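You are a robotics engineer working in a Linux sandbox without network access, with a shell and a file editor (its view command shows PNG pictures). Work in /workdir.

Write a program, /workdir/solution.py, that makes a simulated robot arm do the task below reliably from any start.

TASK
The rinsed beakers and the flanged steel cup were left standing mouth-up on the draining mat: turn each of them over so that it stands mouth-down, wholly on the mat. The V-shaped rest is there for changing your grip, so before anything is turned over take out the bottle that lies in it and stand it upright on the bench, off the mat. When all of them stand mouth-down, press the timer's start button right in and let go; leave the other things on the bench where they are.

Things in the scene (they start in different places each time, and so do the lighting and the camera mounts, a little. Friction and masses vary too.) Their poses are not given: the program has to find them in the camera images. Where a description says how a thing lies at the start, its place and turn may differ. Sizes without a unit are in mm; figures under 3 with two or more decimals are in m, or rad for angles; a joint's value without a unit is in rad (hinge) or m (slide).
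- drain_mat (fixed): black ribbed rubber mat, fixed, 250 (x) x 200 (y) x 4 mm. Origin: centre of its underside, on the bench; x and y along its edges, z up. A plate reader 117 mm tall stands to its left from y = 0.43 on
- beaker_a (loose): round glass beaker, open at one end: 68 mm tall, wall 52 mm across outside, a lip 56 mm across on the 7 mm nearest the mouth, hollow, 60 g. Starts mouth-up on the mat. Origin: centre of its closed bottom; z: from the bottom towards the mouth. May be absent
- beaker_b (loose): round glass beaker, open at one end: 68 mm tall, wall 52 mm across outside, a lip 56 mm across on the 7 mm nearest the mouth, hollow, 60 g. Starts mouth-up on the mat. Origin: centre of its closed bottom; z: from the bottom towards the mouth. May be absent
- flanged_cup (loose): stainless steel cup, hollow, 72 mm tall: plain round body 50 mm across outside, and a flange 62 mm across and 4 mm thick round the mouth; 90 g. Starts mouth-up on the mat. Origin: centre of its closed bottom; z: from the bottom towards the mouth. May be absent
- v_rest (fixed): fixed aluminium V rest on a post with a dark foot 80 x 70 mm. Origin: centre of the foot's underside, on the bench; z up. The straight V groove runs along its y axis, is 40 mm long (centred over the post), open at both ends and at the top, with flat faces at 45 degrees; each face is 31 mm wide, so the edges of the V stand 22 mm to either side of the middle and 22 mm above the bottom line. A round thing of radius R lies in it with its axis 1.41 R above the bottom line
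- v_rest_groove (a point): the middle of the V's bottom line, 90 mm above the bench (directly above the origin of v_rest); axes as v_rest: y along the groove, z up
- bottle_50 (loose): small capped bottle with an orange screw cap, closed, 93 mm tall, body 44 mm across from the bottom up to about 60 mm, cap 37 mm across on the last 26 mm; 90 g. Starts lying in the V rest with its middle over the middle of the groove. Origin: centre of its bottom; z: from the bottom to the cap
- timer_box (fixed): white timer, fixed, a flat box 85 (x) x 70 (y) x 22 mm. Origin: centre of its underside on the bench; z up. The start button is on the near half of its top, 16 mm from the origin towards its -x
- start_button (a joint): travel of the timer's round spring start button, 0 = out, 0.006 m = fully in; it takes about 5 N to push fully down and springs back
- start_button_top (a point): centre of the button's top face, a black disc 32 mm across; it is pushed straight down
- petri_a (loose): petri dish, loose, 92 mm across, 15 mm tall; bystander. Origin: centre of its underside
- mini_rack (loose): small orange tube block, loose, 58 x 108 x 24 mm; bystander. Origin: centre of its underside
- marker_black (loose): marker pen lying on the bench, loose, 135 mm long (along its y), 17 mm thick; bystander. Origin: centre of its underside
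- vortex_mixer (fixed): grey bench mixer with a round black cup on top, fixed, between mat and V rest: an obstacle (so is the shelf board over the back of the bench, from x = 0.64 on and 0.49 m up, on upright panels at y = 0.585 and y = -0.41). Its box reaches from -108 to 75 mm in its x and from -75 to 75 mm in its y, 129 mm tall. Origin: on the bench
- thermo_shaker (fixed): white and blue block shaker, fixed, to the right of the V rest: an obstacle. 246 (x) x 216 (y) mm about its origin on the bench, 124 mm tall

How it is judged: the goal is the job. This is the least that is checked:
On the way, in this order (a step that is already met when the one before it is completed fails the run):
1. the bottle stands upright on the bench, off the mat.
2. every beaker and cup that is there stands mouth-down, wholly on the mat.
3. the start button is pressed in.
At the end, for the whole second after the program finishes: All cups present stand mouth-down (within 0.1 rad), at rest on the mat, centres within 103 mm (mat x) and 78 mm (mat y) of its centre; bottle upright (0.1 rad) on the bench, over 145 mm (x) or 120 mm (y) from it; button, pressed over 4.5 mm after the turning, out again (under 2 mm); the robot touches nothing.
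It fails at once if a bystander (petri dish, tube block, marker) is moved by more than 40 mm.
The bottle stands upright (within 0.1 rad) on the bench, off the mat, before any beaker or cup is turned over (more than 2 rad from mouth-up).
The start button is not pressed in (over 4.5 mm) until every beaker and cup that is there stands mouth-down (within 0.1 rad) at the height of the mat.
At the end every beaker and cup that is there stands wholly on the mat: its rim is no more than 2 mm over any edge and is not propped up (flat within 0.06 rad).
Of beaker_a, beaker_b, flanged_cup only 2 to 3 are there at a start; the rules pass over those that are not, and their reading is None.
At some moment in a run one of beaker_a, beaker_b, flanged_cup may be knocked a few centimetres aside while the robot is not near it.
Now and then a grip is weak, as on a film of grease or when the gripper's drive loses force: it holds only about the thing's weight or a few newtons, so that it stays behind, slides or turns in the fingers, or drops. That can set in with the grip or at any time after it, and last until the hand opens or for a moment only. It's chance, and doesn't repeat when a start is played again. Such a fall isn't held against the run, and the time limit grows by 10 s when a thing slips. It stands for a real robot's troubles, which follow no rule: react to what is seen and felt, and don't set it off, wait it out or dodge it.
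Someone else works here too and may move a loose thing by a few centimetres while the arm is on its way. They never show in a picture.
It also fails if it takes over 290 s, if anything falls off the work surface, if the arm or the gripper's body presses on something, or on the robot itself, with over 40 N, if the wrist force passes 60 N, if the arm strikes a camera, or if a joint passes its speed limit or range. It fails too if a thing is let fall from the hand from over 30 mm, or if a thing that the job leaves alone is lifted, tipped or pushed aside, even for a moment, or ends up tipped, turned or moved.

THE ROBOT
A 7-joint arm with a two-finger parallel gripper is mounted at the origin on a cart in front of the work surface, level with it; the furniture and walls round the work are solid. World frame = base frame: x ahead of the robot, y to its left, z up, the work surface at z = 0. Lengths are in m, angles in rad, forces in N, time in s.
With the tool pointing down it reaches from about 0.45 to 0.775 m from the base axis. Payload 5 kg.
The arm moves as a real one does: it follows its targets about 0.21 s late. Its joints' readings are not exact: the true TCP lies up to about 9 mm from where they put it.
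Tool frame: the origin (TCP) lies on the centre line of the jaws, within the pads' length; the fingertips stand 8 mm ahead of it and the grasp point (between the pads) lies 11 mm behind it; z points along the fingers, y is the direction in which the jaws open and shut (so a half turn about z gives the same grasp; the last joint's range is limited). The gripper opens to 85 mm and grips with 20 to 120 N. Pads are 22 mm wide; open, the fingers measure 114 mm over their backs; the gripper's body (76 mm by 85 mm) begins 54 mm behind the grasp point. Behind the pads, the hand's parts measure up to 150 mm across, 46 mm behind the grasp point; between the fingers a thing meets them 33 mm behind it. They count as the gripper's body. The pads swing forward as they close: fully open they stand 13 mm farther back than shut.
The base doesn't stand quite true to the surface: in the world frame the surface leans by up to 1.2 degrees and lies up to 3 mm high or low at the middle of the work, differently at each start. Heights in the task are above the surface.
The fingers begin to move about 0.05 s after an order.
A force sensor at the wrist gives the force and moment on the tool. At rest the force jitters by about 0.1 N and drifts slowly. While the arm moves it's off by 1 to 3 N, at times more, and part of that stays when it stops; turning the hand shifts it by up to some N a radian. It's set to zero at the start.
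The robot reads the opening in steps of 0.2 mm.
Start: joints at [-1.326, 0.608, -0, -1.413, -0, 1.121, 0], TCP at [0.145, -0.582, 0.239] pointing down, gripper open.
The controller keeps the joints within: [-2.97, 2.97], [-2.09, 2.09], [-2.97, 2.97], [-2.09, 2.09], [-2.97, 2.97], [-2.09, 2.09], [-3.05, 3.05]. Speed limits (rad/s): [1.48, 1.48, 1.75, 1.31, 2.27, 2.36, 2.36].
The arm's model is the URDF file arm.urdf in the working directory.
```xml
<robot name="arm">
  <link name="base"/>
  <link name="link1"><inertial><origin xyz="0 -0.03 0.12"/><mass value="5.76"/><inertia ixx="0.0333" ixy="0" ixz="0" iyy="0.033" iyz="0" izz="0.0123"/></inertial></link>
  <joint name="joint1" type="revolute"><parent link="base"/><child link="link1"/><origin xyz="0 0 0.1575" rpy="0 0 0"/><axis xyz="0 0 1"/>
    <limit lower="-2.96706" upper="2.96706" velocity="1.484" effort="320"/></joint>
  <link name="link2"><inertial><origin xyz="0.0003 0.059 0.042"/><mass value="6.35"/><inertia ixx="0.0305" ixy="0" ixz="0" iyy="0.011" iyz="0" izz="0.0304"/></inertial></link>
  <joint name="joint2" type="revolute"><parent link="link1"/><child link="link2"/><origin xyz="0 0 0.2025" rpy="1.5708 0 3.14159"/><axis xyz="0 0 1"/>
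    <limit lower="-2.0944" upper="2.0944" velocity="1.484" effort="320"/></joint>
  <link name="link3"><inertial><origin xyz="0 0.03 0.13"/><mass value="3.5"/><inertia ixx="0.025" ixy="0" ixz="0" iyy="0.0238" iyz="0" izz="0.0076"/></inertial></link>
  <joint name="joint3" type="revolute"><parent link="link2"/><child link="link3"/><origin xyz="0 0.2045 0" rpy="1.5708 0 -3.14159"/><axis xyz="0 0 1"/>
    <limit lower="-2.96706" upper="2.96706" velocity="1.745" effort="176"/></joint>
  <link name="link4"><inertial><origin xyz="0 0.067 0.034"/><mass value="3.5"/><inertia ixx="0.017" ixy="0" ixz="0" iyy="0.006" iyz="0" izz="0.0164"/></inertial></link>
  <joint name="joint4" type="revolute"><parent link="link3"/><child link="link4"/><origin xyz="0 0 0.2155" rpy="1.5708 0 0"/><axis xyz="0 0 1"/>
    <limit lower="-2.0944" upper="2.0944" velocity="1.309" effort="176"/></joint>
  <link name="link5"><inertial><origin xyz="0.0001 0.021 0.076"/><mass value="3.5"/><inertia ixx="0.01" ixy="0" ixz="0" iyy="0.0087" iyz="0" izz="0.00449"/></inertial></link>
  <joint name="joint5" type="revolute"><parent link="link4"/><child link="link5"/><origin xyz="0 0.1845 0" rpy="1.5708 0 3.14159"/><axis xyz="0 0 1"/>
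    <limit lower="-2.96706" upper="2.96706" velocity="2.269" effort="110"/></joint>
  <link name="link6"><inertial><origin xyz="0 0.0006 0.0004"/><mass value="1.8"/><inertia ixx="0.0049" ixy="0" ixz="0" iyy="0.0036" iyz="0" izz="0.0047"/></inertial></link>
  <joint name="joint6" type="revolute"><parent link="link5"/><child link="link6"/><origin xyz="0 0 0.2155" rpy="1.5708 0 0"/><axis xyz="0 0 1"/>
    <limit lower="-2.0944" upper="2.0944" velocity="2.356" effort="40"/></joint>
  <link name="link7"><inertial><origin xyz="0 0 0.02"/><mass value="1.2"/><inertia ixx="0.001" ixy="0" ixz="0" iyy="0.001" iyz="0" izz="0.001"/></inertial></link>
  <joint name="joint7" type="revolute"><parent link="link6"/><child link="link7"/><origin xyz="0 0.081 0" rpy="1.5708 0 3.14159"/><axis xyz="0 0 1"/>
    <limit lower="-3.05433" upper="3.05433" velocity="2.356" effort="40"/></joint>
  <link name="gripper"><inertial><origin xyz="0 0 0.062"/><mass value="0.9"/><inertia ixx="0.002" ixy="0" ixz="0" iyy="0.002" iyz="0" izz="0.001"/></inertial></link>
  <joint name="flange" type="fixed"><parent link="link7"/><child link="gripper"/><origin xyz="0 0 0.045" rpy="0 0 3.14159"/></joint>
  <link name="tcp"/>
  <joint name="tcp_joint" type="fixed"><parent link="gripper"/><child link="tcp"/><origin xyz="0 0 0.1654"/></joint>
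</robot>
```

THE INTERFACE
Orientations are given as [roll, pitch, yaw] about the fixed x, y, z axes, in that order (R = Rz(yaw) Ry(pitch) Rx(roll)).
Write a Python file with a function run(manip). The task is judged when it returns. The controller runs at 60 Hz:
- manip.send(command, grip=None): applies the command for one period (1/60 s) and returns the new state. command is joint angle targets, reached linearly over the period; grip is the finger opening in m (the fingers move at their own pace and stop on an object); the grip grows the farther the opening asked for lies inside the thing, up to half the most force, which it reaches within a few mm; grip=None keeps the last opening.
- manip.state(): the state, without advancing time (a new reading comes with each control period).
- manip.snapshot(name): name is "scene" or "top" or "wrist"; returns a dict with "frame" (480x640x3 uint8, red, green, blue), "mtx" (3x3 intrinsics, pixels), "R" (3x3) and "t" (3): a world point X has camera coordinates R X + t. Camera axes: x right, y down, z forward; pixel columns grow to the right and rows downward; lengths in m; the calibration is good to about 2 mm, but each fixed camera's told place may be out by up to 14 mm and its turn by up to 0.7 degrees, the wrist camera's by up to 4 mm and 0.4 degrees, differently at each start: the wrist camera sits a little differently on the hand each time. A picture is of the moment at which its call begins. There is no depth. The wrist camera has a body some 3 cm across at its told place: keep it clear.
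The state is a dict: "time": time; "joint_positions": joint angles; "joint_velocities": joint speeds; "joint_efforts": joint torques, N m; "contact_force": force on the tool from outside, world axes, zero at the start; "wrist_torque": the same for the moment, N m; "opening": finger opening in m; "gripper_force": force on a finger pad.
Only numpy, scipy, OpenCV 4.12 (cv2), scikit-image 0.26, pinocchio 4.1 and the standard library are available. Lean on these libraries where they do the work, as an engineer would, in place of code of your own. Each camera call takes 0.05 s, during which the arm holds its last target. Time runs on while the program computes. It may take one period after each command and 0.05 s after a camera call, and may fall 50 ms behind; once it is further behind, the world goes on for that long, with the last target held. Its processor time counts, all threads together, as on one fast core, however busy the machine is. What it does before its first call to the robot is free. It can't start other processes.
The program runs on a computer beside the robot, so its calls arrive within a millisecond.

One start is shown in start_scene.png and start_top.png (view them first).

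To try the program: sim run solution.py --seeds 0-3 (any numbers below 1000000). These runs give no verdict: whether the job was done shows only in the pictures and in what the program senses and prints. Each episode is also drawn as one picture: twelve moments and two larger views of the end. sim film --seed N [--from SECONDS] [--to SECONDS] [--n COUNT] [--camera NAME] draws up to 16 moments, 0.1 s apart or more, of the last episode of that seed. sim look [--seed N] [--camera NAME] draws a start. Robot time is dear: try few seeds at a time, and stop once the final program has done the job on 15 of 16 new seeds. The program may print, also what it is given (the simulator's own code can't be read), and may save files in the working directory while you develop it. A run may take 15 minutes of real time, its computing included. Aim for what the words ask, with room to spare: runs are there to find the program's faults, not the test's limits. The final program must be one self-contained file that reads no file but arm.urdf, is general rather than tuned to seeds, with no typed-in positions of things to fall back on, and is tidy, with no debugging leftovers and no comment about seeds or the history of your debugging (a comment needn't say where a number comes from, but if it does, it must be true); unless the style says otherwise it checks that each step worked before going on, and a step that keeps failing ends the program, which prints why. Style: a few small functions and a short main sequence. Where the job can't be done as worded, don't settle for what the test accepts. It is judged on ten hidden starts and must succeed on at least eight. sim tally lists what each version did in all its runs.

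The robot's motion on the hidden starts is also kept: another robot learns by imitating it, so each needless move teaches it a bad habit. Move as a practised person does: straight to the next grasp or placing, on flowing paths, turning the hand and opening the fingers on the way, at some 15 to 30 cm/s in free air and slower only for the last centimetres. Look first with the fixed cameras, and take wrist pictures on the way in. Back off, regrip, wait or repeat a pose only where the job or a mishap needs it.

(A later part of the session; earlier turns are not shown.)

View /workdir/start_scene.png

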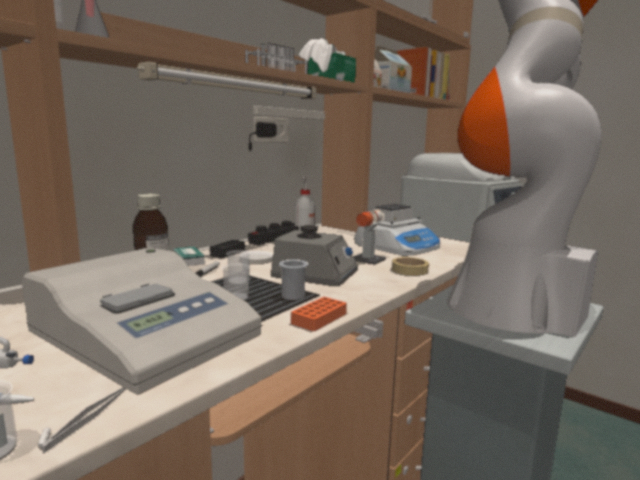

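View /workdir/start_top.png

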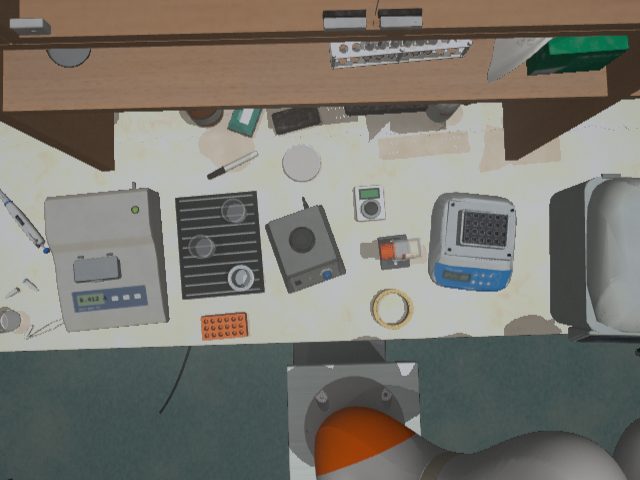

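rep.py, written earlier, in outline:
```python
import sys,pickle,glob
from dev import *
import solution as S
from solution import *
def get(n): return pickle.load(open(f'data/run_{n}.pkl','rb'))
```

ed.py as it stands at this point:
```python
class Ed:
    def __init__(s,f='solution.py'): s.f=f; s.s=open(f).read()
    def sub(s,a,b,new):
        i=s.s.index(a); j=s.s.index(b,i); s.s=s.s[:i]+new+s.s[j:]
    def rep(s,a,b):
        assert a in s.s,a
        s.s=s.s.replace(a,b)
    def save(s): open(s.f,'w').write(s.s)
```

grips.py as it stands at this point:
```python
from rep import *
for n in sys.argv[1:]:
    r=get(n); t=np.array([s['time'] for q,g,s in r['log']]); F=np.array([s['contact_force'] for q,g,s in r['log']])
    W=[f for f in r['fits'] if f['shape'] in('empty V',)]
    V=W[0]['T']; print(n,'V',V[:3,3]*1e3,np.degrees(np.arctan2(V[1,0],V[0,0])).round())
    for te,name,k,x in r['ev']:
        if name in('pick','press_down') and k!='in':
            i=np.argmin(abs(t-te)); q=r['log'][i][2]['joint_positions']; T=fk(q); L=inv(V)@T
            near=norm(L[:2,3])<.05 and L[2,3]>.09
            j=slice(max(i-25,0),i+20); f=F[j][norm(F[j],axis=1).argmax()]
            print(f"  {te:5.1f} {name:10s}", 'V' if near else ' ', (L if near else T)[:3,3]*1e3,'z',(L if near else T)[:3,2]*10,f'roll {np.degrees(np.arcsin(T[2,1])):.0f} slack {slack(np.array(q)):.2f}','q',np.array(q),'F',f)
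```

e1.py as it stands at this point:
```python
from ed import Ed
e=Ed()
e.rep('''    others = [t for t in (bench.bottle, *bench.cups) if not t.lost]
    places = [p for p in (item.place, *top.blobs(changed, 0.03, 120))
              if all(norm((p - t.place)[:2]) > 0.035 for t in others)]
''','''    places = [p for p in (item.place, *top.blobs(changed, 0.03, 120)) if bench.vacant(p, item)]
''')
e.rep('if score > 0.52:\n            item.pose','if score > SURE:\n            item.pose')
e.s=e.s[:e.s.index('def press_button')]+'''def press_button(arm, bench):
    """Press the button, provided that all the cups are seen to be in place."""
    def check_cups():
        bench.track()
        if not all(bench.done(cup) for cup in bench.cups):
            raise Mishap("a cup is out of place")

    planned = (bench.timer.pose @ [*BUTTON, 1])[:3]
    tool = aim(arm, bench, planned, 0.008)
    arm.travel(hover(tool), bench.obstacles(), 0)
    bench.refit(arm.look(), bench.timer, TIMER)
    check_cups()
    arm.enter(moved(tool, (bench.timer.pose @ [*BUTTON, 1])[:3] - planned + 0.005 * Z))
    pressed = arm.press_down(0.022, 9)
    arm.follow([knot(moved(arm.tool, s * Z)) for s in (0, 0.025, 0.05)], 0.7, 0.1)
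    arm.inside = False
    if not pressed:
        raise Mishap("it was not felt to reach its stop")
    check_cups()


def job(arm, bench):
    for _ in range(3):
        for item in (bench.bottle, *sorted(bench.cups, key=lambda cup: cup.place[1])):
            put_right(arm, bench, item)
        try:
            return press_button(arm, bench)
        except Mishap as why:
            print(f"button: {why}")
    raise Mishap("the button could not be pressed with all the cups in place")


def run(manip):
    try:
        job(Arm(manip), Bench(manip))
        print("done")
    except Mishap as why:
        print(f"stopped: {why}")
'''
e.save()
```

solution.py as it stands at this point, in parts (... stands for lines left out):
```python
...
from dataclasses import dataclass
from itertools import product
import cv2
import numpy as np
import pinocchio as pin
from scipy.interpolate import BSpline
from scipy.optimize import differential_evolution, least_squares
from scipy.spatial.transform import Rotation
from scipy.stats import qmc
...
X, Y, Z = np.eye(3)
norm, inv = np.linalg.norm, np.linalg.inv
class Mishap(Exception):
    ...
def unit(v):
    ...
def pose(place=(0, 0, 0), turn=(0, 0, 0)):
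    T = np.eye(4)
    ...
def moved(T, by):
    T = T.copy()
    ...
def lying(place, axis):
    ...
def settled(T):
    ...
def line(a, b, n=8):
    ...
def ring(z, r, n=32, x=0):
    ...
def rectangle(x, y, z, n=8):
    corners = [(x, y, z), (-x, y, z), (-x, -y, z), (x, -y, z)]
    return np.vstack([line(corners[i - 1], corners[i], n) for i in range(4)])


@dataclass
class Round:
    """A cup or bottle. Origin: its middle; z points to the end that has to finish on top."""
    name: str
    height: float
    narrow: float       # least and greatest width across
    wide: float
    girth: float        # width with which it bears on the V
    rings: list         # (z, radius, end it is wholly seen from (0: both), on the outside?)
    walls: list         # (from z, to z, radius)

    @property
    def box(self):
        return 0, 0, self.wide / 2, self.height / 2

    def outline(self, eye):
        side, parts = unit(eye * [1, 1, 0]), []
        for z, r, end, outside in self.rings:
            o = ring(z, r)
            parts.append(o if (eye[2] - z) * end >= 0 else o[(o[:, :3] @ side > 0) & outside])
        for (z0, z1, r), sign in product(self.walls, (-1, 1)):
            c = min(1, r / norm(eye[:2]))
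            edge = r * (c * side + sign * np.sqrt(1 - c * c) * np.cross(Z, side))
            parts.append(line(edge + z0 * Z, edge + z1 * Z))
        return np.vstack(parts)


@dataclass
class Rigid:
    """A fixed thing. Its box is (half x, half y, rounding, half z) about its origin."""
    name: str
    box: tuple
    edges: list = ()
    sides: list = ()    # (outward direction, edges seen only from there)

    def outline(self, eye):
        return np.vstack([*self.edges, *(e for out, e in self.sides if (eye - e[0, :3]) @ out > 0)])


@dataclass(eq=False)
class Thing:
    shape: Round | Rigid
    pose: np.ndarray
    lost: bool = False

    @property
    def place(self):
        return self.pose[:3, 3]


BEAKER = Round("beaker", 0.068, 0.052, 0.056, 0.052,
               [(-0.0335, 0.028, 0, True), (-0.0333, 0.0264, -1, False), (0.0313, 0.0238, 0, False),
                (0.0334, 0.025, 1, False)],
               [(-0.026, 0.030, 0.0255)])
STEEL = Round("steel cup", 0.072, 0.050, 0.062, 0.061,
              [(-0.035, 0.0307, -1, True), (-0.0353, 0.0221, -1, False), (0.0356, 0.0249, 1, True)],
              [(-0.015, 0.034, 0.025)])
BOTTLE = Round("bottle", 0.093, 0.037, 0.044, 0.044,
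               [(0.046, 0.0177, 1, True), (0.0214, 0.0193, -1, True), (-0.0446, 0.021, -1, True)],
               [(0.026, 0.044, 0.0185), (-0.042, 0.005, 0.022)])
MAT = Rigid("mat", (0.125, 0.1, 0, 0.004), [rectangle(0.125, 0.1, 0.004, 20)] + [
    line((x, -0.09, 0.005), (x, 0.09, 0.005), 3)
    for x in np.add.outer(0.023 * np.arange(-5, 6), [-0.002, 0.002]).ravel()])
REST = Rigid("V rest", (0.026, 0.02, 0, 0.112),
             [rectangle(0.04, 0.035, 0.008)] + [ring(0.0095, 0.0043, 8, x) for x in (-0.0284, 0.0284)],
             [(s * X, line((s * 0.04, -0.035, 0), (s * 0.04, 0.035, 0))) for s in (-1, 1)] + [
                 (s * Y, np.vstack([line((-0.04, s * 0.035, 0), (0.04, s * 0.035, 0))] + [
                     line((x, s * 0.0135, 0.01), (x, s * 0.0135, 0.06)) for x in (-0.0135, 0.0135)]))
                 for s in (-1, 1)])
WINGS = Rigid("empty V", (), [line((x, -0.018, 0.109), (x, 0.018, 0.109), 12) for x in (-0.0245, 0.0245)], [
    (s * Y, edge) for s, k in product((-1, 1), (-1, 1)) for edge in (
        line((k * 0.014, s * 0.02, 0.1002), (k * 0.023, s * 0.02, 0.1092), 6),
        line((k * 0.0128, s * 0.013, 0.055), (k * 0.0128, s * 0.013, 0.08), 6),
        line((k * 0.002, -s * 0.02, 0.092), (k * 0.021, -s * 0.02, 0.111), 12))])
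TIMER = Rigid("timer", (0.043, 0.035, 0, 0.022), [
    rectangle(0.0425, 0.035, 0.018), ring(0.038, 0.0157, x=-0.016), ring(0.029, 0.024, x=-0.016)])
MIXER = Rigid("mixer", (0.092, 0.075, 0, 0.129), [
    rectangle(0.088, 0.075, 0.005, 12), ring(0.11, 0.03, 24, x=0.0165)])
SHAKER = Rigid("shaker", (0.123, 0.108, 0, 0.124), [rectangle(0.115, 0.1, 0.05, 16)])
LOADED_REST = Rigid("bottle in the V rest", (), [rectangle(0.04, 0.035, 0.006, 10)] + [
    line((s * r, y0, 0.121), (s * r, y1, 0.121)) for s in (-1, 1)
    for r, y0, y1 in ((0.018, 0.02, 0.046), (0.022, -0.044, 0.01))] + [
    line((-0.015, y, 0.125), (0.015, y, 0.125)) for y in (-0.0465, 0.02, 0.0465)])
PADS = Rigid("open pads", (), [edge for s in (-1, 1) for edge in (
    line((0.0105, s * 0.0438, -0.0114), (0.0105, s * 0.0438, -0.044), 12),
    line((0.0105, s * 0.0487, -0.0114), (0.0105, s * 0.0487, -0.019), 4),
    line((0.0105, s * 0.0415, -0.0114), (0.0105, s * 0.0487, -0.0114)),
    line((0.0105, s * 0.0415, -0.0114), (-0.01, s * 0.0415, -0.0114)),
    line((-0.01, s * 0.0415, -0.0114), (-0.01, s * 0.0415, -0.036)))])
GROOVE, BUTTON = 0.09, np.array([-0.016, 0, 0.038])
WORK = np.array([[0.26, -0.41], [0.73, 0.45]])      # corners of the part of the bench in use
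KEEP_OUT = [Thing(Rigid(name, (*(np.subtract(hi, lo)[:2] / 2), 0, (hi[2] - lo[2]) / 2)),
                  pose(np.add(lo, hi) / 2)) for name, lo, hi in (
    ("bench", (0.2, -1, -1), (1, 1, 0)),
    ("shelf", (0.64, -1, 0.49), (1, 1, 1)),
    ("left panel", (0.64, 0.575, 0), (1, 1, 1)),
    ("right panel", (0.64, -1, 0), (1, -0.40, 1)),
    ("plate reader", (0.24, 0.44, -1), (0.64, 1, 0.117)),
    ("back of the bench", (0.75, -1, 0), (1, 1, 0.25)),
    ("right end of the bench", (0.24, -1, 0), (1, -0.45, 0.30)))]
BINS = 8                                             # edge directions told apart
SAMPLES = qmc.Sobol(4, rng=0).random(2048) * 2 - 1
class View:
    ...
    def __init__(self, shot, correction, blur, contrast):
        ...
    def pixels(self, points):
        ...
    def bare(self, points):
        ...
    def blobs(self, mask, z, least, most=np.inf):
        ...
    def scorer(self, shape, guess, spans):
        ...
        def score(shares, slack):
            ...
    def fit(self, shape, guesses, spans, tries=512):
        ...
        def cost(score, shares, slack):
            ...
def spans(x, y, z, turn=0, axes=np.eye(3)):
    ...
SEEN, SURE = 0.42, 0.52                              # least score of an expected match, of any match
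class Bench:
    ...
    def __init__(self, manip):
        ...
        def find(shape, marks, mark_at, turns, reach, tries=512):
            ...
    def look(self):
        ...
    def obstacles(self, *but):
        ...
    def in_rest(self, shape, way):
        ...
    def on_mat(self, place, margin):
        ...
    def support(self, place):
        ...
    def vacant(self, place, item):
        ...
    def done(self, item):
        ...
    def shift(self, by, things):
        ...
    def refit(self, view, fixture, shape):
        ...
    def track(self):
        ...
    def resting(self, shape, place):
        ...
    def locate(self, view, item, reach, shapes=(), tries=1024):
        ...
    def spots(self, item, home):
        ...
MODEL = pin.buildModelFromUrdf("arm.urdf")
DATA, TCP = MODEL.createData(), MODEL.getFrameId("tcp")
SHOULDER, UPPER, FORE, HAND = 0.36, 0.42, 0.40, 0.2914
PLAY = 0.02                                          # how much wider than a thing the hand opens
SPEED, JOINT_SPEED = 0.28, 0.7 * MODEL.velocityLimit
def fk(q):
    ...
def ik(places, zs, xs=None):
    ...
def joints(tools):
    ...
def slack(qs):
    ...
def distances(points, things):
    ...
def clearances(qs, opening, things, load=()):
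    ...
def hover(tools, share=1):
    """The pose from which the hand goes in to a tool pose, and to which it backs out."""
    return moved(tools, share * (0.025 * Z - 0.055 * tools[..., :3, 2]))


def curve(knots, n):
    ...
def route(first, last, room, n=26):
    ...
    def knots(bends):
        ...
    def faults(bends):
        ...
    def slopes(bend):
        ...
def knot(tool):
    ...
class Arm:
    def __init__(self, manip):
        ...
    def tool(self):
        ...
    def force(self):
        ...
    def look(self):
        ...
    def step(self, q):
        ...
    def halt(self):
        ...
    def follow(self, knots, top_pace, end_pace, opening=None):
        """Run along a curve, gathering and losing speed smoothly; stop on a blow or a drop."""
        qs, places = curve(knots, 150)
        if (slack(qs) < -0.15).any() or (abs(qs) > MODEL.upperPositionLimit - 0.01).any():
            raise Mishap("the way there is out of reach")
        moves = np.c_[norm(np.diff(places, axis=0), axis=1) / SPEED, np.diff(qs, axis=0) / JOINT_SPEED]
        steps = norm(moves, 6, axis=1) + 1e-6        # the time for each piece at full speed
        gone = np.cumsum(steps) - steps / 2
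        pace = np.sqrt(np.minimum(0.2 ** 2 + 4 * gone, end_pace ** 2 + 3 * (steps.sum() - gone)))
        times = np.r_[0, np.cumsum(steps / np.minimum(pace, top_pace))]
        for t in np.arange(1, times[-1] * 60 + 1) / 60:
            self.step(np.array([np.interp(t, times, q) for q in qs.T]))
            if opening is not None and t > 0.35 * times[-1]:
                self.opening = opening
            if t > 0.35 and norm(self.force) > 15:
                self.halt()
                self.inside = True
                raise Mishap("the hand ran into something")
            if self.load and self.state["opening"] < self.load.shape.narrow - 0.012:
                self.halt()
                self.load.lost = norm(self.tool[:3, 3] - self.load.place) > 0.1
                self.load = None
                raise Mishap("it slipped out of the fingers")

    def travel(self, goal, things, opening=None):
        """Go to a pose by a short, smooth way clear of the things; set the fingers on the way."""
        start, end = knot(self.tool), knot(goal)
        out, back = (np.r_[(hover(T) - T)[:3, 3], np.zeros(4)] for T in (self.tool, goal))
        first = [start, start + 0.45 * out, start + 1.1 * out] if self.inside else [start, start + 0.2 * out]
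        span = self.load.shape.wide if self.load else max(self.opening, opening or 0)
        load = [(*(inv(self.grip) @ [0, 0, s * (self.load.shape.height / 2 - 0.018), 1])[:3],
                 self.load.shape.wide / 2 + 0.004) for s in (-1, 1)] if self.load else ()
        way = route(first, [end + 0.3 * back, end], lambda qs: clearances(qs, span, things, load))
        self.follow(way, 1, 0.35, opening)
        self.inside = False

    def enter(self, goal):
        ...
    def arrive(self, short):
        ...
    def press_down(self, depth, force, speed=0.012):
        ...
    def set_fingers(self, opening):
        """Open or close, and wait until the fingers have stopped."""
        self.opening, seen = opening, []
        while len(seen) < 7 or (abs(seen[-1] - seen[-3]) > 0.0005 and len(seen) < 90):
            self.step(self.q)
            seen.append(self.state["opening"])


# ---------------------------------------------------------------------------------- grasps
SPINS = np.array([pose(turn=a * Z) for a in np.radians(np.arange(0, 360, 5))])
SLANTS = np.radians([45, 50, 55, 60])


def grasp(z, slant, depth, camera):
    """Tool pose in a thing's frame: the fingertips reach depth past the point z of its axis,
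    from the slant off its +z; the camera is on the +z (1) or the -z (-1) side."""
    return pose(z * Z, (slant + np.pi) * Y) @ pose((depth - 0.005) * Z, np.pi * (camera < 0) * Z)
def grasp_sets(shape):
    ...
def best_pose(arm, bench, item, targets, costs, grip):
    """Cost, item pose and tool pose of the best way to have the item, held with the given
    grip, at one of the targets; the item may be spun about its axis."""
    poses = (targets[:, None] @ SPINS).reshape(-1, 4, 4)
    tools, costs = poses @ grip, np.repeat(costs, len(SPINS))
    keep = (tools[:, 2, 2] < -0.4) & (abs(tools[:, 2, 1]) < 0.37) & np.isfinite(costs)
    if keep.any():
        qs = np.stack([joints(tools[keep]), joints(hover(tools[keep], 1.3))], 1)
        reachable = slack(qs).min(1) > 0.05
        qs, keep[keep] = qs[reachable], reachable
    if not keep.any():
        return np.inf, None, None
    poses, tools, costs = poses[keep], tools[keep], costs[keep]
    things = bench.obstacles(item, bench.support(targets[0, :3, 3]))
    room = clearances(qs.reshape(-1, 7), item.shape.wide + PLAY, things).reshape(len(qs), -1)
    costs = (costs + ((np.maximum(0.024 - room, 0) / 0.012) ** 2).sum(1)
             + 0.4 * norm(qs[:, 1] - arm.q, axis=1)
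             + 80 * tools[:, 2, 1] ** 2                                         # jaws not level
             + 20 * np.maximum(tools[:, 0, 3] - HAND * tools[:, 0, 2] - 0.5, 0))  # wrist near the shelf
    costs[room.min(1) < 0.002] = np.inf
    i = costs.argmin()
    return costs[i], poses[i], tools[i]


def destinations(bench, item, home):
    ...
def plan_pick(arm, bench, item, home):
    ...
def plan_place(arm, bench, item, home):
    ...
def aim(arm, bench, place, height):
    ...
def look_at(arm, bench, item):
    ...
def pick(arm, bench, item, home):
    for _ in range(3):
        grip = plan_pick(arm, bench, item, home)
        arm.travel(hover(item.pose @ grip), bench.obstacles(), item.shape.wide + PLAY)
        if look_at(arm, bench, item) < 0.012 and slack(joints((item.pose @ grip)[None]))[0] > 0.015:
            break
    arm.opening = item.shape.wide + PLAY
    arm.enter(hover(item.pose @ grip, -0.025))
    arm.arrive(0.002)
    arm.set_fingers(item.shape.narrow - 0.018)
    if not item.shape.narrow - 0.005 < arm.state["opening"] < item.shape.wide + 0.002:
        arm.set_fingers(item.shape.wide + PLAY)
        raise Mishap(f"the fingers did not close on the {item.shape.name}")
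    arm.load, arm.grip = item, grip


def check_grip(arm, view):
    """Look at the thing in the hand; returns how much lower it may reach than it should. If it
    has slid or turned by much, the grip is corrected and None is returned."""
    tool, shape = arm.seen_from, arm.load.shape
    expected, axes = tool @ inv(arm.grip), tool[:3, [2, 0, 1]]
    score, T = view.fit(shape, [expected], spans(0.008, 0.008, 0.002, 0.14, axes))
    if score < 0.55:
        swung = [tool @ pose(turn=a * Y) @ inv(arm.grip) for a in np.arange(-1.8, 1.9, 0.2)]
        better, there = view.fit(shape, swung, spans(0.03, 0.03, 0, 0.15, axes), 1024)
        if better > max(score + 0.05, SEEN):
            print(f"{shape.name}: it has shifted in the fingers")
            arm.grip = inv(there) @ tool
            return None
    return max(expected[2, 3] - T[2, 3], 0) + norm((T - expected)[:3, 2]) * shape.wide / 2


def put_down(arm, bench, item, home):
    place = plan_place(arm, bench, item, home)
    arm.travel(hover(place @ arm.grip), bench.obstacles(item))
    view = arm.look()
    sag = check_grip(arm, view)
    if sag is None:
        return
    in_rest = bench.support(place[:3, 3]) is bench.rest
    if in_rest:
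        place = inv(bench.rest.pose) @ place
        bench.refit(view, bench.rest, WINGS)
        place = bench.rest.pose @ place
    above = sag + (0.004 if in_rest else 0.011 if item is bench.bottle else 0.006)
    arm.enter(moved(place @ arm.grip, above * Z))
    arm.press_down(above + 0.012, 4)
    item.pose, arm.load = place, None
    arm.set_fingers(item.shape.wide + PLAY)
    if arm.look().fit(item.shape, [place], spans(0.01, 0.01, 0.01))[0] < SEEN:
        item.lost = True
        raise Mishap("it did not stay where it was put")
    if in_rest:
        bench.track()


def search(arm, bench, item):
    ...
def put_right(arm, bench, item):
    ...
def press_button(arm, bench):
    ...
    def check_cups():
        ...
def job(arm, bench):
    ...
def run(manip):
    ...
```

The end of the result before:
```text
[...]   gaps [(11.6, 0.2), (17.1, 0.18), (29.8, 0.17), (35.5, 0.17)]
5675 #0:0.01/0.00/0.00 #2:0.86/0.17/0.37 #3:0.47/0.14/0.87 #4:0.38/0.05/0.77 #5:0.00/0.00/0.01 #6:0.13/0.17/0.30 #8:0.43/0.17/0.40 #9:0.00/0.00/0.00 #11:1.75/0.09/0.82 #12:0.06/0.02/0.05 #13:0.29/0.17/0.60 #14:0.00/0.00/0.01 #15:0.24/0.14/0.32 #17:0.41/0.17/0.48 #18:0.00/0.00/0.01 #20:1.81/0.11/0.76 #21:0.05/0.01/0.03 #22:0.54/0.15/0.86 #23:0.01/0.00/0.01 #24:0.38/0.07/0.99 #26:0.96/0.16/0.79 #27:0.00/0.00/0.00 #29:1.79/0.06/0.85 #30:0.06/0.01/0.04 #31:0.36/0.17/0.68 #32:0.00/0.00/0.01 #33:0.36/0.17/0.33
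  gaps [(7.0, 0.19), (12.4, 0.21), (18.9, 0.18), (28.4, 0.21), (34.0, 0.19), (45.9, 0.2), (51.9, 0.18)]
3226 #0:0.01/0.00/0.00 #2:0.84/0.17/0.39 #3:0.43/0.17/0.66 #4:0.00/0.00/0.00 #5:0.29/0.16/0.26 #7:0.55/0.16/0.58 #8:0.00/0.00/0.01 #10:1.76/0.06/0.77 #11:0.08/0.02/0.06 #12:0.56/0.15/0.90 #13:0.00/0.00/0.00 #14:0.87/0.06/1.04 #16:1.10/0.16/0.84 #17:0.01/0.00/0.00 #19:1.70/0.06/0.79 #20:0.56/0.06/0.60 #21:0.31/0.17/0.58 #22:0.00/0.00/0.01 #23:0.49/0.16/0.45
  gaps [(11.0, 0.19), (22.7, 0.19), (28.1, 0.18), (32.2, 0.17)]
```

```bash
cd /workdir && python - <<'EOF'
from rep import *
r=get('6607'); ims=[r['shots'][i][2]['frame'][:,:,::-1].copy() for i in(5,10,16,19,21,23)]
for n,i in(('6607',23),('5675',33),('3226',23),('6607',21),('6607',10),('6607',5),('6607',16)):
    name,st,d=get(n)['shots'][i]; q=np.array(st['joint_positions']); v=np.array(st['joint_velocities']); A=inv(fk(q+v*1e-3))@fk(q)
    cam=np.eye(4); cam[:3,:3]=d['R']; cam[:3,3]=d['t']; C=cam@fk(q)
    p=np.array([0,0,.07,1]); a=(C@p)[:3]; b=(C@A@p)[:3]; print(n,i,(a[:2]/a[2]-b[:2]/b[2])*d['mtx'][0,0]*1e3,'px/s')
sheet(ims,3,'o.png')
EOF
```

View /workdir/o.png

```text
6607 23 [-222.4   87.1] px/s
5675 33 [229.9 194.3] px/s
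3226 23 [388.3  54.4] px/s
6607 21 [ 116.5 -112.4] px/s
6607 10 [ 59.  -49.4] px/s
6607 5 [ 42.2 348.3] px/s
6607 16 [ 107.5 -256.5] px/s
```

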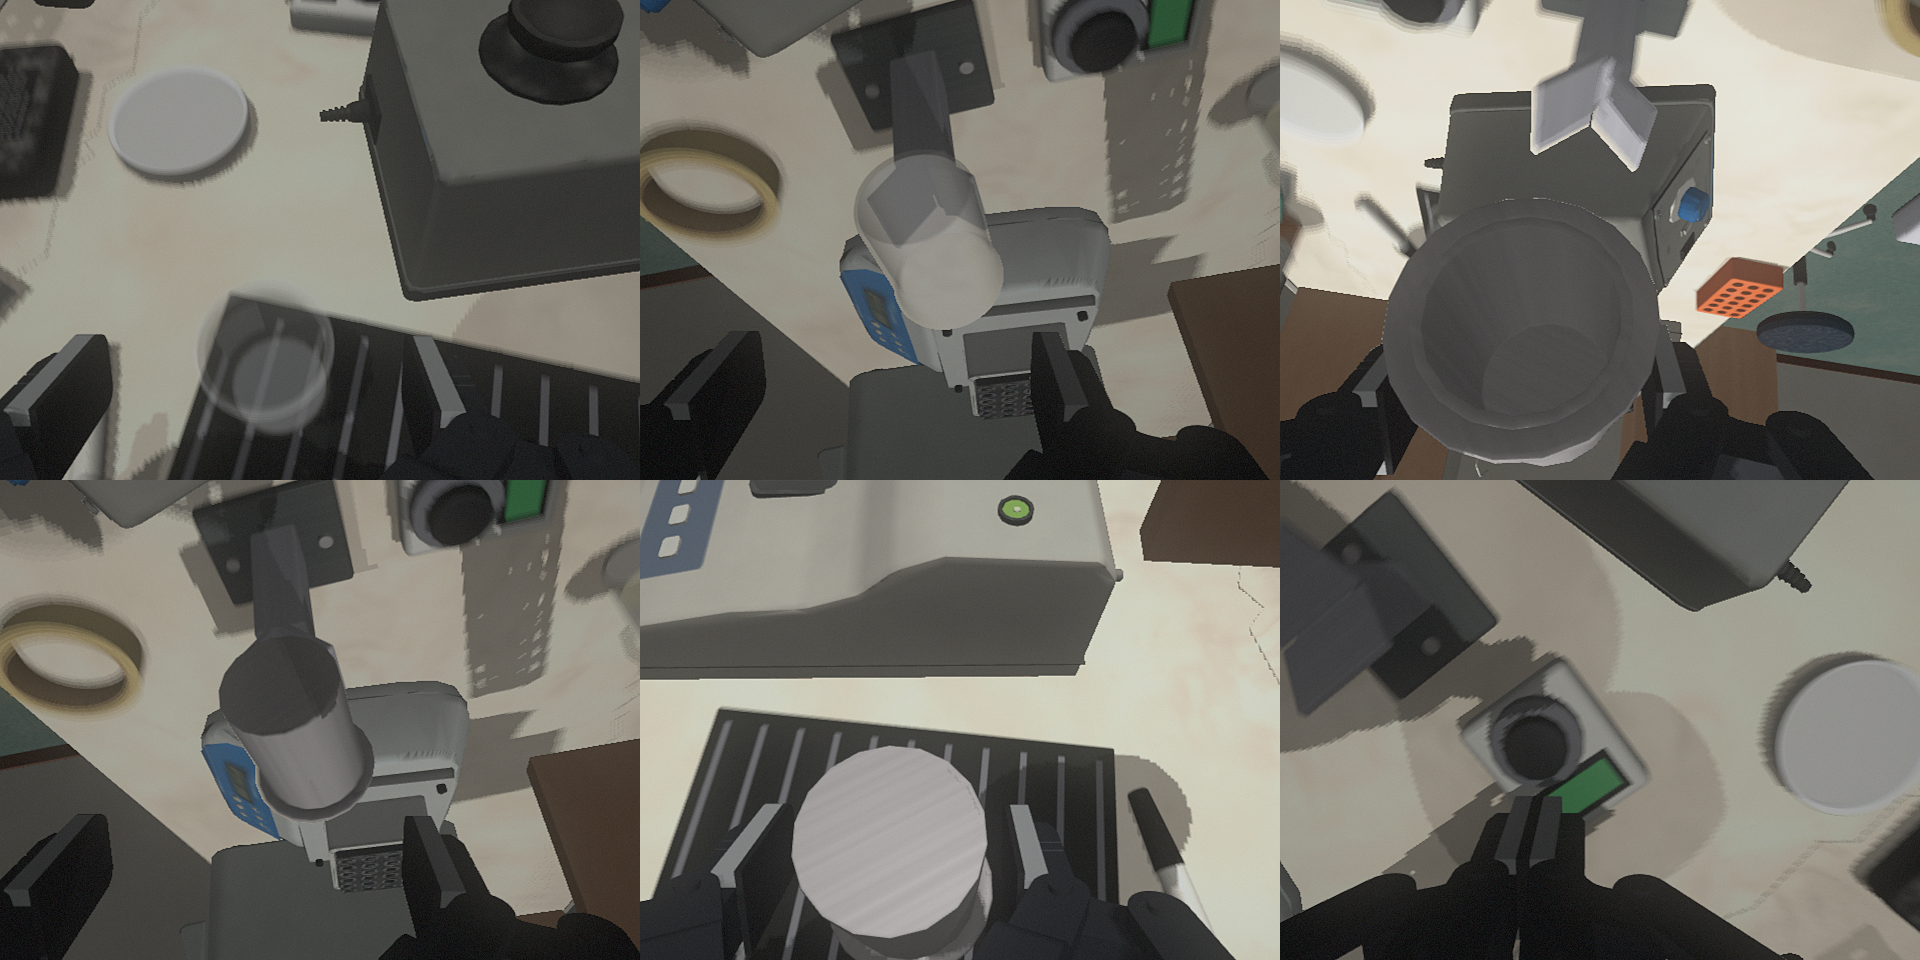

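```bash
cd /workdir && cat > e1.py <<'EOF'
from ed import Ed
e=Ed()
e.rep("pace = np.sqrt(np.minimum(0.2 ** 2 + 4 * gone, end_pace ** 2 + 3 * (steps.sum() - gone)))",
      "pace = np.sqrt(np.minimum(0.2 ** 2 + 4 * gone, np.maximum(2 * (steps.sum() - gone), end_pace ** 2)))")
e.rep("self.follow(way, 1, 0.35, opening)","self.follow(way, 1, 0.25, opening)")
e.rep("(0.025 * Z - 0.055 * tools[..., :3, 2])","(0.028 * Z - 0.062 * tools[..., :3, 2])")
e.rep("joints(hover(tools[keep], 1.3))","joints(hover(tools[keep], 1.15))")
e.rep("[start, start + 0.45 * out, start + 1.1 * out]","[start, start + 0.4 * out, start + out]")
e.rep("arm.enter(hover(item.pose @ grip, -0.025))","arm.enter(hover(item.pose @ grip, -0.022))")
e.rep("[(0.046, 0.0177, 1, True), (0.0214, 0.0193, -1, True)","[(0.046, 0.018, 1, True), (0.0214, 0.0196, -1, True)")
e.rep("[(0.026, 0.044, 0.0185)","[(0.026, 0.044, 0.0188)")
e.rep("ring(0.038, 0.0157, x=-0.016), ring(0.029, 0.024, x=-0.016)","ring(0.042, 0.0157, x=-0.016), ring(0.033, 0.024, x=-0.016)")
e.rep("np.array([-0.016, 0, 0.038])","np.array([-0.016, 0, 0.046])")
e.rep('''    arm.enter(moved(tool, (bench.timer.pose @ [*BUTTON, 1])[:3] - planned + 0.005 * Z))
''','''    off = (bench.timer.pose @ [*BUTTON, 1])[:3] - planned
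    arm.enter(moved(tool, np.r_[off[:2], max(off[2], 0) + 0.002]))
''')
e.rep("item.pose, arm.load = place, None","item.pose, arm.load = settled(place), None")
e.rep('''            seen.append(self.state["opening"])
''','''            seen.append(self.state["opening"])

    def squeeze(self, opening):
        """Close gently, then firmly; returns False, and stops, if one finger is held up."""
        while self.opening > opening and self.state["gripper_force"] < 30:
            self.opening -= 0.07 / 60
            self.step(self.q)
            if abs(self.force @ self.tool[:3, 1]) > 18:
                return False
        self.set_fingers(opening)
        return True
''')
e.rep('''    arm.set_fingers(item.shape.narrow - 0.018)
    if not item.shape.narrow - 0.005 < arm.state["opening"] < item.shape.wide + 0.002:
''','''    closed = arm.squeeze(item.shape.narrow - 0.018)
    if not (closed and item.shape.narrow - 0.005 < arm.state["opening"] < item.shape.wide + 0.002):
''')
e.sub('''        better, there = view.fit''','def put_down','''        better, there = view.fit(shape, swung, spans(0.03, 0.03, 0, 0.15, axes), 1024)
        if better > max(score + 0.05, SEEN):
            T = there
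    slid, turned = norm((T - expected)[:3, 3]), norm((T - expected)[:3, 2])
    if slid < 0.015 and turned < 0.16:
        return max(expected[2, 3] - T[2, 3], 0) + turned * shape.wide / 2
    print(f"{shape.name}: it has shifted in the fingers")
    arm.grip = inv(T) @ tool
    return None


''')
e.save()
EOF
python e1.py && OMP_NUM_THREADS=1 python t_plan.py 0 20 | cut -c1-110 && sim run devrun.py --seeds 101,104-106
```

```text
total 38s [ 0.47  -0.109] 0.28 2 [(11, 'goal', ''), (13, 'goal', ''), (19, 'goal', '')]
total 34s [ 0.444 -0.05 ] -0.06 2 [(20, 'goal', ''), (23, 'goal', ''), (23, 'goal', '')]
total 36s [ 0.546 -0.104] 0.24 2 [(15, 'right panel', 'place'), (16, 'goal', ''), (18, 'shelf', 'place')]
total 47s [ 0.438 -0.06 ] -0.01 3 [(7, 'goal', ''), (10, 'goal', ''), (13, 'goal', '')]
total 50s [ 0.469 -0.092] -0.04 3 [(7, 'goal', ''), (14, 'goal', ''), (16, 'goal', '')]
total 50s [ 0.532 -0.108] 0.28 3 [(6, 'goal', ''), (7, 'goal', ''), (9, 'goal', '')]
total 52s [ 0.485 -0.12 ] -0.41 3 [(13, 'shelf', 'pick'), (14, 'goal', ''), (14, 'shelf', 'pick')]
total 50s [ 0.507 -0.104] -0.51 3 [(10, 'goal', ''), (10, 'shelf', 'pick'), (17, 'goal', '')]
total 37s [ 0.479 -0.119] -0.36 2 [(21, 'goal', ''), (21, 'goal', ''), (22, 'shelf', 'pick')]
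total 51s [ 0.484 -0.056] 0.48 3 [(8, 'goal', ''), (13, 'goal', ''), (13, 'goal', '')]
total 46s [ 0.419 -0.061] 0.18 3 [(8, 'goal', ''), (13, 'goal', ''), (13, 'goal', '')]
total 37s [ 0.538 -0.121] -0.15 2 [(8, 'goal', ''), (15, 'goal', ''), (16, 'goal', '')]
total 37s [ 0.424 -0.071] 0.38 2 [(13, 'goal', ''), (20, 'goal', ''), (20, 'goal', '')]
total 50s [ 0.488 -0.057] -0.03 3 [(10, 'goal', ''), (16, 'goal', ''), (17, 'goal', '')]
total 52s [ 0.536 -0.106] -0.03 3 [(10, 'goal', ''), (11, 'goal', ''), (20, 'goal', '')]
total 49s [ 0.46  -0.077] 0.38 3 [(7, 'goal', ''), (7, 'goal', ''), (17, 'goal', '')]
total 47s [ 0.425 -0.056] 0.2 3 [(8, 'goal', ''), (13, 'goal', ''), (13, 'goal', '')]
total 32s [ 0.46  -0.043] 0.12 2 [(22, 'goal', ''), (22, 'mixer', 'place'), (23, 'goal', '')]
total 49s [ 0.497 -0.034] 0.44 3 [(7, 'goal', ''), (12, 'goal', ''), (14, 'goal', '')]
total 49s [ 0.511 -0.091] 0.22 3 [(9, 'goal', ''), (10, 'goal', ''), (14, 'goal', '')]
seed 101: ran (46.78 s, 0.45 s of it while the program computed)
  peaks (forces smoothed over 0.04 s; joint_speed as a share of its limit): {'wrist_N': 53.71, 'joint_speed': 0.7}
  printed:
    beaker: the hand ran into something
    beaker: the hand ran into something
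    beaker: the hand ran into something
    beaker: the hand ran into something
    beaker: the hand ran into something
    stopped: the beaker could not be put right
    saved 7744
seed 104: ran (110.28 s, 3.07 s of it while the program computed)
  peaks (forces smoothed over 0.04 s; joint_speed as a share of its limit): {'wrist_N': 41.38, 'joint_speed': 0.7}; upsets: ['beaker_a knocked at 30.2 s']
  printed:
    button: a cup is out of place
    beaker: the hand ran into something
    beaker: it has shifted in the fingers
    beaker: it did not stay where it was put
    beaker: it did not stay where it was put
    beaker: the beaker is not where it should be
    beaker: the hand ran into something
    stopped: the beaker could not be put right
    saved 4012
seed 105: ran (55.48 s, 0.81 s of it while the program computed)
  peaks (forces smoothed over 0.04 s; joint_speed as a share of its limit): {'wrist_N': 22.42, 'joint_speed': 0.7}; upsets: ['beaker_a knocked at 50.3 s']
  printed:
    done
    saved 0338
seed 106: ran (53.68 s, 0.63 s of it while the program computed)
  peaks (forces smoothed over 0.04 s; joint_speed as a share of its limit): {'wrist_N': 20.65, 'joint_speed': 0.7}; upsets: ['beaker_a knocked at 48.7 s']
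  printed:
    done
    saved 1813
seed 101 drawn, picture: /workdir/pics/film_42_101.png
seed 104 drawn, picture: /workdir/pics/film_42_104.png
seed 105 drawn, picture: /workdir/pics/film_42_105.png
seed 106 drawn, picture: /workdir/pics/film_42_106.png
4 run
```

```bash
cd /workdir && python rep.py 7744 20 60; python grips.py 7744 0338 1813
```

View /workdir/pics/film_42_101.png

```text
 21.68    #10 wrist steel cup 0.74 d [-2.7 -1.7  0.9] rot [ 0.  0. -0.] at [535.8 -96.  136.3]
 23.34 pick out 
 26.36 check_grip out 0.0005815729132234918
 26.36    #11 wrist steel cup 0.57 d [-2.2  1.8  1.6] rot [ 0.6  0.9 -0. ] at [345.6 292.2 111.2]
 28.11 press_down out True
 28.38 put_down out 
 28.38    #12 wrist steel cup 0.62 d [-4.1  1.9 -0.2] rot [ 0. -0.  0.] at [392.6 266.3  36.8]
 32.42    #14 top steel cup 0.54 d [-5.5  3.4  0. ] rot [0. 0. 0.] at [391.2 267.8  37. ]
 32.42    #14 top beaker 0.62 d [-0.  0.  0.] rot [0. 0. 0.] at [472.4 347.5  37. ]
 32.42    #13 wrist beaker 0.61 d [ 7.  -7.7  1. ] rot [0. 0. 0.] at [479.4 339.7  38. ]
 32.42    #13 wrist steel cup 0.48 d [  6.1  -7.9 -10.5] rot [0. 0. 0.] at [478.5 339.6  26.5]
 34.20 pick out 
 37.20 check_grip out 0.002847948255198367
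 37.20    #15 wrist beaker 0.59 d [ 1.   2.  -1.4] rot [ 2.8 -0.6  0.1] at [ 526.2 -130.4  210.6]
 37.20    #15 wrist empty V 0.71 d [  4.3  16.7 -13. ] rot [ 0.  0. -0.] at [542.8 -77.5 -10.7]
 38.17 enter MISHAP the hand ran into something
 38.17 put_down MISHAP the hand ran into something
 39.08 check_grip out 0.002301038630678801
 39.08    #16 wrist beaker 0.60 d [ 0.6  1.3 -1.6] rot [-1.4  0.4 -0. ] at [ 530.5 -123.7  195.8]
 39.08    #16 wrist empty V 0.68 d [ 0.5 -0.2  0.7] rot [ 0.  0. -0.] at [543.2 -77.8 -10. ]
 39.93 enter MISHAP the hand ran into something
 39.93 put_down MISHAP the hand ran into something
 40.85 check_grip out 0.0023347702091818376
 40.85    #17 wrist beaker 0.62 d [ 0.6  1.1 -0.7] rot [-3.2  0.8 -0. ] at [ 531.  -124.   197.2]
 40.85    #17 wrist empty V 0.70 d [-0.2 -0.7  0.7] rot [ 0.  0. -0.] at [543.  -78.5  -9.3]
 41.73 enter MISHAP the hand ran into something
 41.73 put_down MISHAP the hand ran into something
 42.65 check_grip out 0.0017378920767532728
 42.65    #18 wrist beaker 0.59 d [0.6 0.8 0.1] rot [-3.4  0.9 -0.1] at [ 530.9 -124.9  198.6]
 42.65    #18 wrist empty V 0.70 d [ 0.1  0.1 -0.3] rot [ 0.  0. -0.] at [543.1 -78.3  -9.6]
 43.53 enter MISHAP the hand ran into something
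 43.53 put_down MISHAP the hand ran into something
 44.45 check_grip out 0.0017817638729527377
 44.45    #19 wrist beaker 0.58 d [0.5 0.7 0.2] rot [-3.5  0.9 -0.1] at [ 530.9 -124.9  198.4]
 44.45    #19 wrist empty V 0.69 d [-0.3 -0.4  0.4] rot [ 0.  0. -0.] at [542.9 -78.8  -9.2]
 45.33 enter MISHAP the hand ran into something
 45.33 put_down MISHAP the hand ran into something
peaks [(np.float64(10.71), [-3.0, 5.0, 25.0]), (np.float64(14.99), [-6.0, 1.0, 12.0]), (np.float64(19.26), [-10.0, -2.0, 21.0]), (np.float64(23.21), [10.0, -3.0, 8.0]), (np.float64(28.16), [-11.0, 2.0, 21.0]), (np.float64(34.08), [4.0, -7.0, 11.0]), (np.float64(38.2), [-26.0, -12.0, 37.0]), (np.float64(39.97), [-40.0, -15.0, 47.0]), (np.float64(41.75), [-33.0, -10.0, 49.0]), (np.float64(43.57), [-37.0, -13.0, 50.0]), (np.float64(45.33), [-17.0, -6.0, 30.0])]
7744 V [538.4 -94.3   2.4] -15.0
    5.4 pick       V [  0.3  30.1 118.6] z [ 1.2 -7.1 -7. ] roll 10 slack 0.54 q [ 0.2  0.9 -0.  -1.6 -0.8  1.2 -0.5] F [10.  -0.5  5.9]
   10.7 press_down   [ 441.8 -118.4   76. ] z [ 0.6 -7.  -7.1] roll 0 slack 0.08 q [ 0.2  0.8 -0.  -2.  -1.1  0.9  2.7] F [-3.3  4.8 24.5]
   15.1 pick         [391.6 270.7  36.5] z [ 7.1 -4.1 -5.7] roll -0 slack 0.14 q [ 1.1  1.  -0.  -2.  -1.3  1.   2.9] F [-6.5  0.6 11.7]
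   19.2 press_down V [ -0.1   0.4 136.6] z [-0.   5.7 -8.2] roll -0 slack 0.44 q [-0.5  0.7 -0.  -1.6  0.7  1.   0.9] F [-10.   -2.4  21.3]
   23.3 pick       V [ -1.   19.2 129.9] z [ 1.5 -5.  -8.5] roll 10 slack 0.40 q [ 0.1  0.7 -0.  -1.7 -0.7  0.9 -0.6] F [ 9.6 -3.3  8.1]
   28.1 press_down   [400.5 262.2  57.1] z [ 7.5 -4.3 -5. ] roll -0 slack 0.13 q [ 1.1  1.   0.  -2.  -1.4  1.1  2.9] F [-11.    1.6  20.9]
   34.2 pick         [478.1 341.2  39.3] z [-5.   5.  -7.1] roll 0 slack 0.60 q [ 0.3  1.1 -0.  -1.3  0.7  1.3 -2.5] F [ 3.7 -6.9 10.6]
0338 V [443.5 -55.4   6.1] 24.0
    6.1 pick       V [  1.2  34.8 118.5] z [-1.5 -5.  -8.5] roll -10 slack 0.06 q [ 0.3  0.6  0.  -2.  -0.8  0.8 -1.1] F [-2.   1.7  4.6]
   11.4 press_down   [674.7 221.5  83.5] z [ 6.1 -6.1 -5. ] roll 0 slack 0.70 q [ 0.7  1.1 -0.  -1.3 -1.3  1.1  2.4] F [-5.   2.8 11.2]
   15.5 pick         [363.  256.3  45.4] z [ 7.1 -5.  -5. ] roll -0 slack 0.12 q [ 1.2  1.   0.  -1.9 -1.2  1.1  2.9] F [-6.3  2.7  7.4]
   19.8 press_down V [ -0.1  -1.5 124.6] z [-0.   5.  -8.7] roll 0 slack 0.39 q [-0.4  0.7  0.  -1.7  0.4  1.1  0.5] F [-4.8 -5.2 16.1]
   23.9 pick       V [  0.9  24.4 124.5] z [-1.5 -5.  -8.5] roll -10 slack 0.06 q [ 0.3  0.5  0.  -2.  -0.8  0.8 -1.1] F [-6.6  6.3 17.5]
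   28.7 press_down   [368.  263.1  66.5] z [ 7.1 -5.  -5. ] roll 0 slack 0.15 q [ 1.2  1.  -0.  -1.9 -1.2  1.1  2.9] F [-7.7  2.3 15.4]
   34.9 pick         [438.8 345.1  42.3] z [-5.9  4.9 -6.4] roll 0 slack 0.51 q [ 0.3  1.1 -0.  -1.3  0.7  1.3 -2.5] F [ 5.3 -6.1  7.7]
   39.4 press_down V [ -0.5  -2.6 124.3] z [-0.   6.4 -7.7] roll 0 slack 0.49 q [-0.4  0.8 -0.  -1.6  0.5  1.3  0.5] F [-3.7 -5.1 12.9]
   43.5 pick       V [  0.6  23.1 122.8] z [-1.5 -5.  -8.5] roll -10 slack 0.06 q [ 0.3  0.6  0.  -2.  -0.8  0.8 -1.1] F [-5.8  7.2 18.2]
   48.5 press_down   [494.7 336.3  61.7] z [ 8.5 -1.5 -5. ] roll 0 slack 0.20 q [ 1.   1.  -0.  -1.9 -1.8  1.   2.8] F [-11.7  -1.9  16.4]
   53.4 press_down   [546.6 -15.2  51.7] z [ 1.4 -1.4 -9.8] roll -0 slack 0.28 q [ 0.1  0.7  0.  -1.8 -0.3  0.5  1.1] F [-7.8  2.1 25. ]
1813 V [ 499.5 -120.9    0.2] -9.0
    5.2 pick       V [  0.6  33.7 119.3] z [ 0.  -5.7 -8.2] roll 0 slack 0.38 q [ 0.1  0.7  0.  -1.7 -0.7  1.  -0.8] F [ 3.8 -1.2  2.4]
    9.5 press_down   [688.8 -67.8  79.7] z [ 6.7  4.7 -5.7] roll -0 slack 0.41 q [-0.4  1.   0.  -1.7  1.7  0.8 -2.5] F [-5.9 -3.3 14.4]
   15.5 pick         [555.5 248.8  45.8] z [ 1.2 -7.  -7.1] roll -0 slack 0.62 q [ 0.7  1.2  0.  -1.1 -0.7  1.4  2.4] F [-2.5  3.8 11.2]
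   19.9 press_down V [ -0.   -0.9 125. ] z [-0.   7.1 -7.1] roll 0 slack 0.49 q [-0.6  0.8  0.  -1.6  0.7  1.2  0.7] F [-6.  -2.8 13.3]
   24.0 pick       V [  0.2  17.8 122.9] z [ 0.  -6.4 -7.7] roll 0 slack 0.38 q [ 0.2  0.8  0.  -1.7 -0.8  1.1 -0.7] F [16.7 -0.5  7.7]
   29.0 press_down   [421.1 257.8  58.5] z [ 5.4 -5.4 -6.4] roll 0 slack 0.28 q [ 1.   0.9 -0.  -1.8 -1.1  1.   2.7] F [-2.9 -1.4 16.1]
   32.4 pick         [493.4 343.   45.9] z [ 7.  -0.6 -7.1] roll -0 slack 0.19 q [ 0.9  0.9 -0.  -1.9 -1.8  0.6  2.6] F [-8.5 -1.7 13.3]
   37.0 press_down V [ -0.2  -1.9 126. ] z [-0.   7.1 -7.1] roll 0 slack 0.49 q [-0.6  0.8 -0.  -1.6  0.7  1.2  0.7] F [-5.6 -2.4 11.8]
   41.1 pick       V [  0.1  16.8 123.3] z [ 0.  -6.4 -7.7] roll 0 slack 0.38 q [ 0.2  0.8  0.  -1.7 -0.8  1.1 -0.7] F [ 3.7  4.7 13.4]
   45.8 press_down   [521.4 339.   61.4] z [ 7.6 -0.7 -6.4] roll 0 slack 0.20 q [ 0.9  0.9 -0.  -1.9 -1.9  0.7  2.7] F [-9.8 -4.1 19.8]
   51.6 press_down   [561.8  15.5  49.5] z [ 0.3  2.  -9.8] roll 0 slack 0.44 q [-0.1  0.8 -0.  -1.7  0.3  0.7 -1.7] F [-4.6 -4.2 23.5]
```

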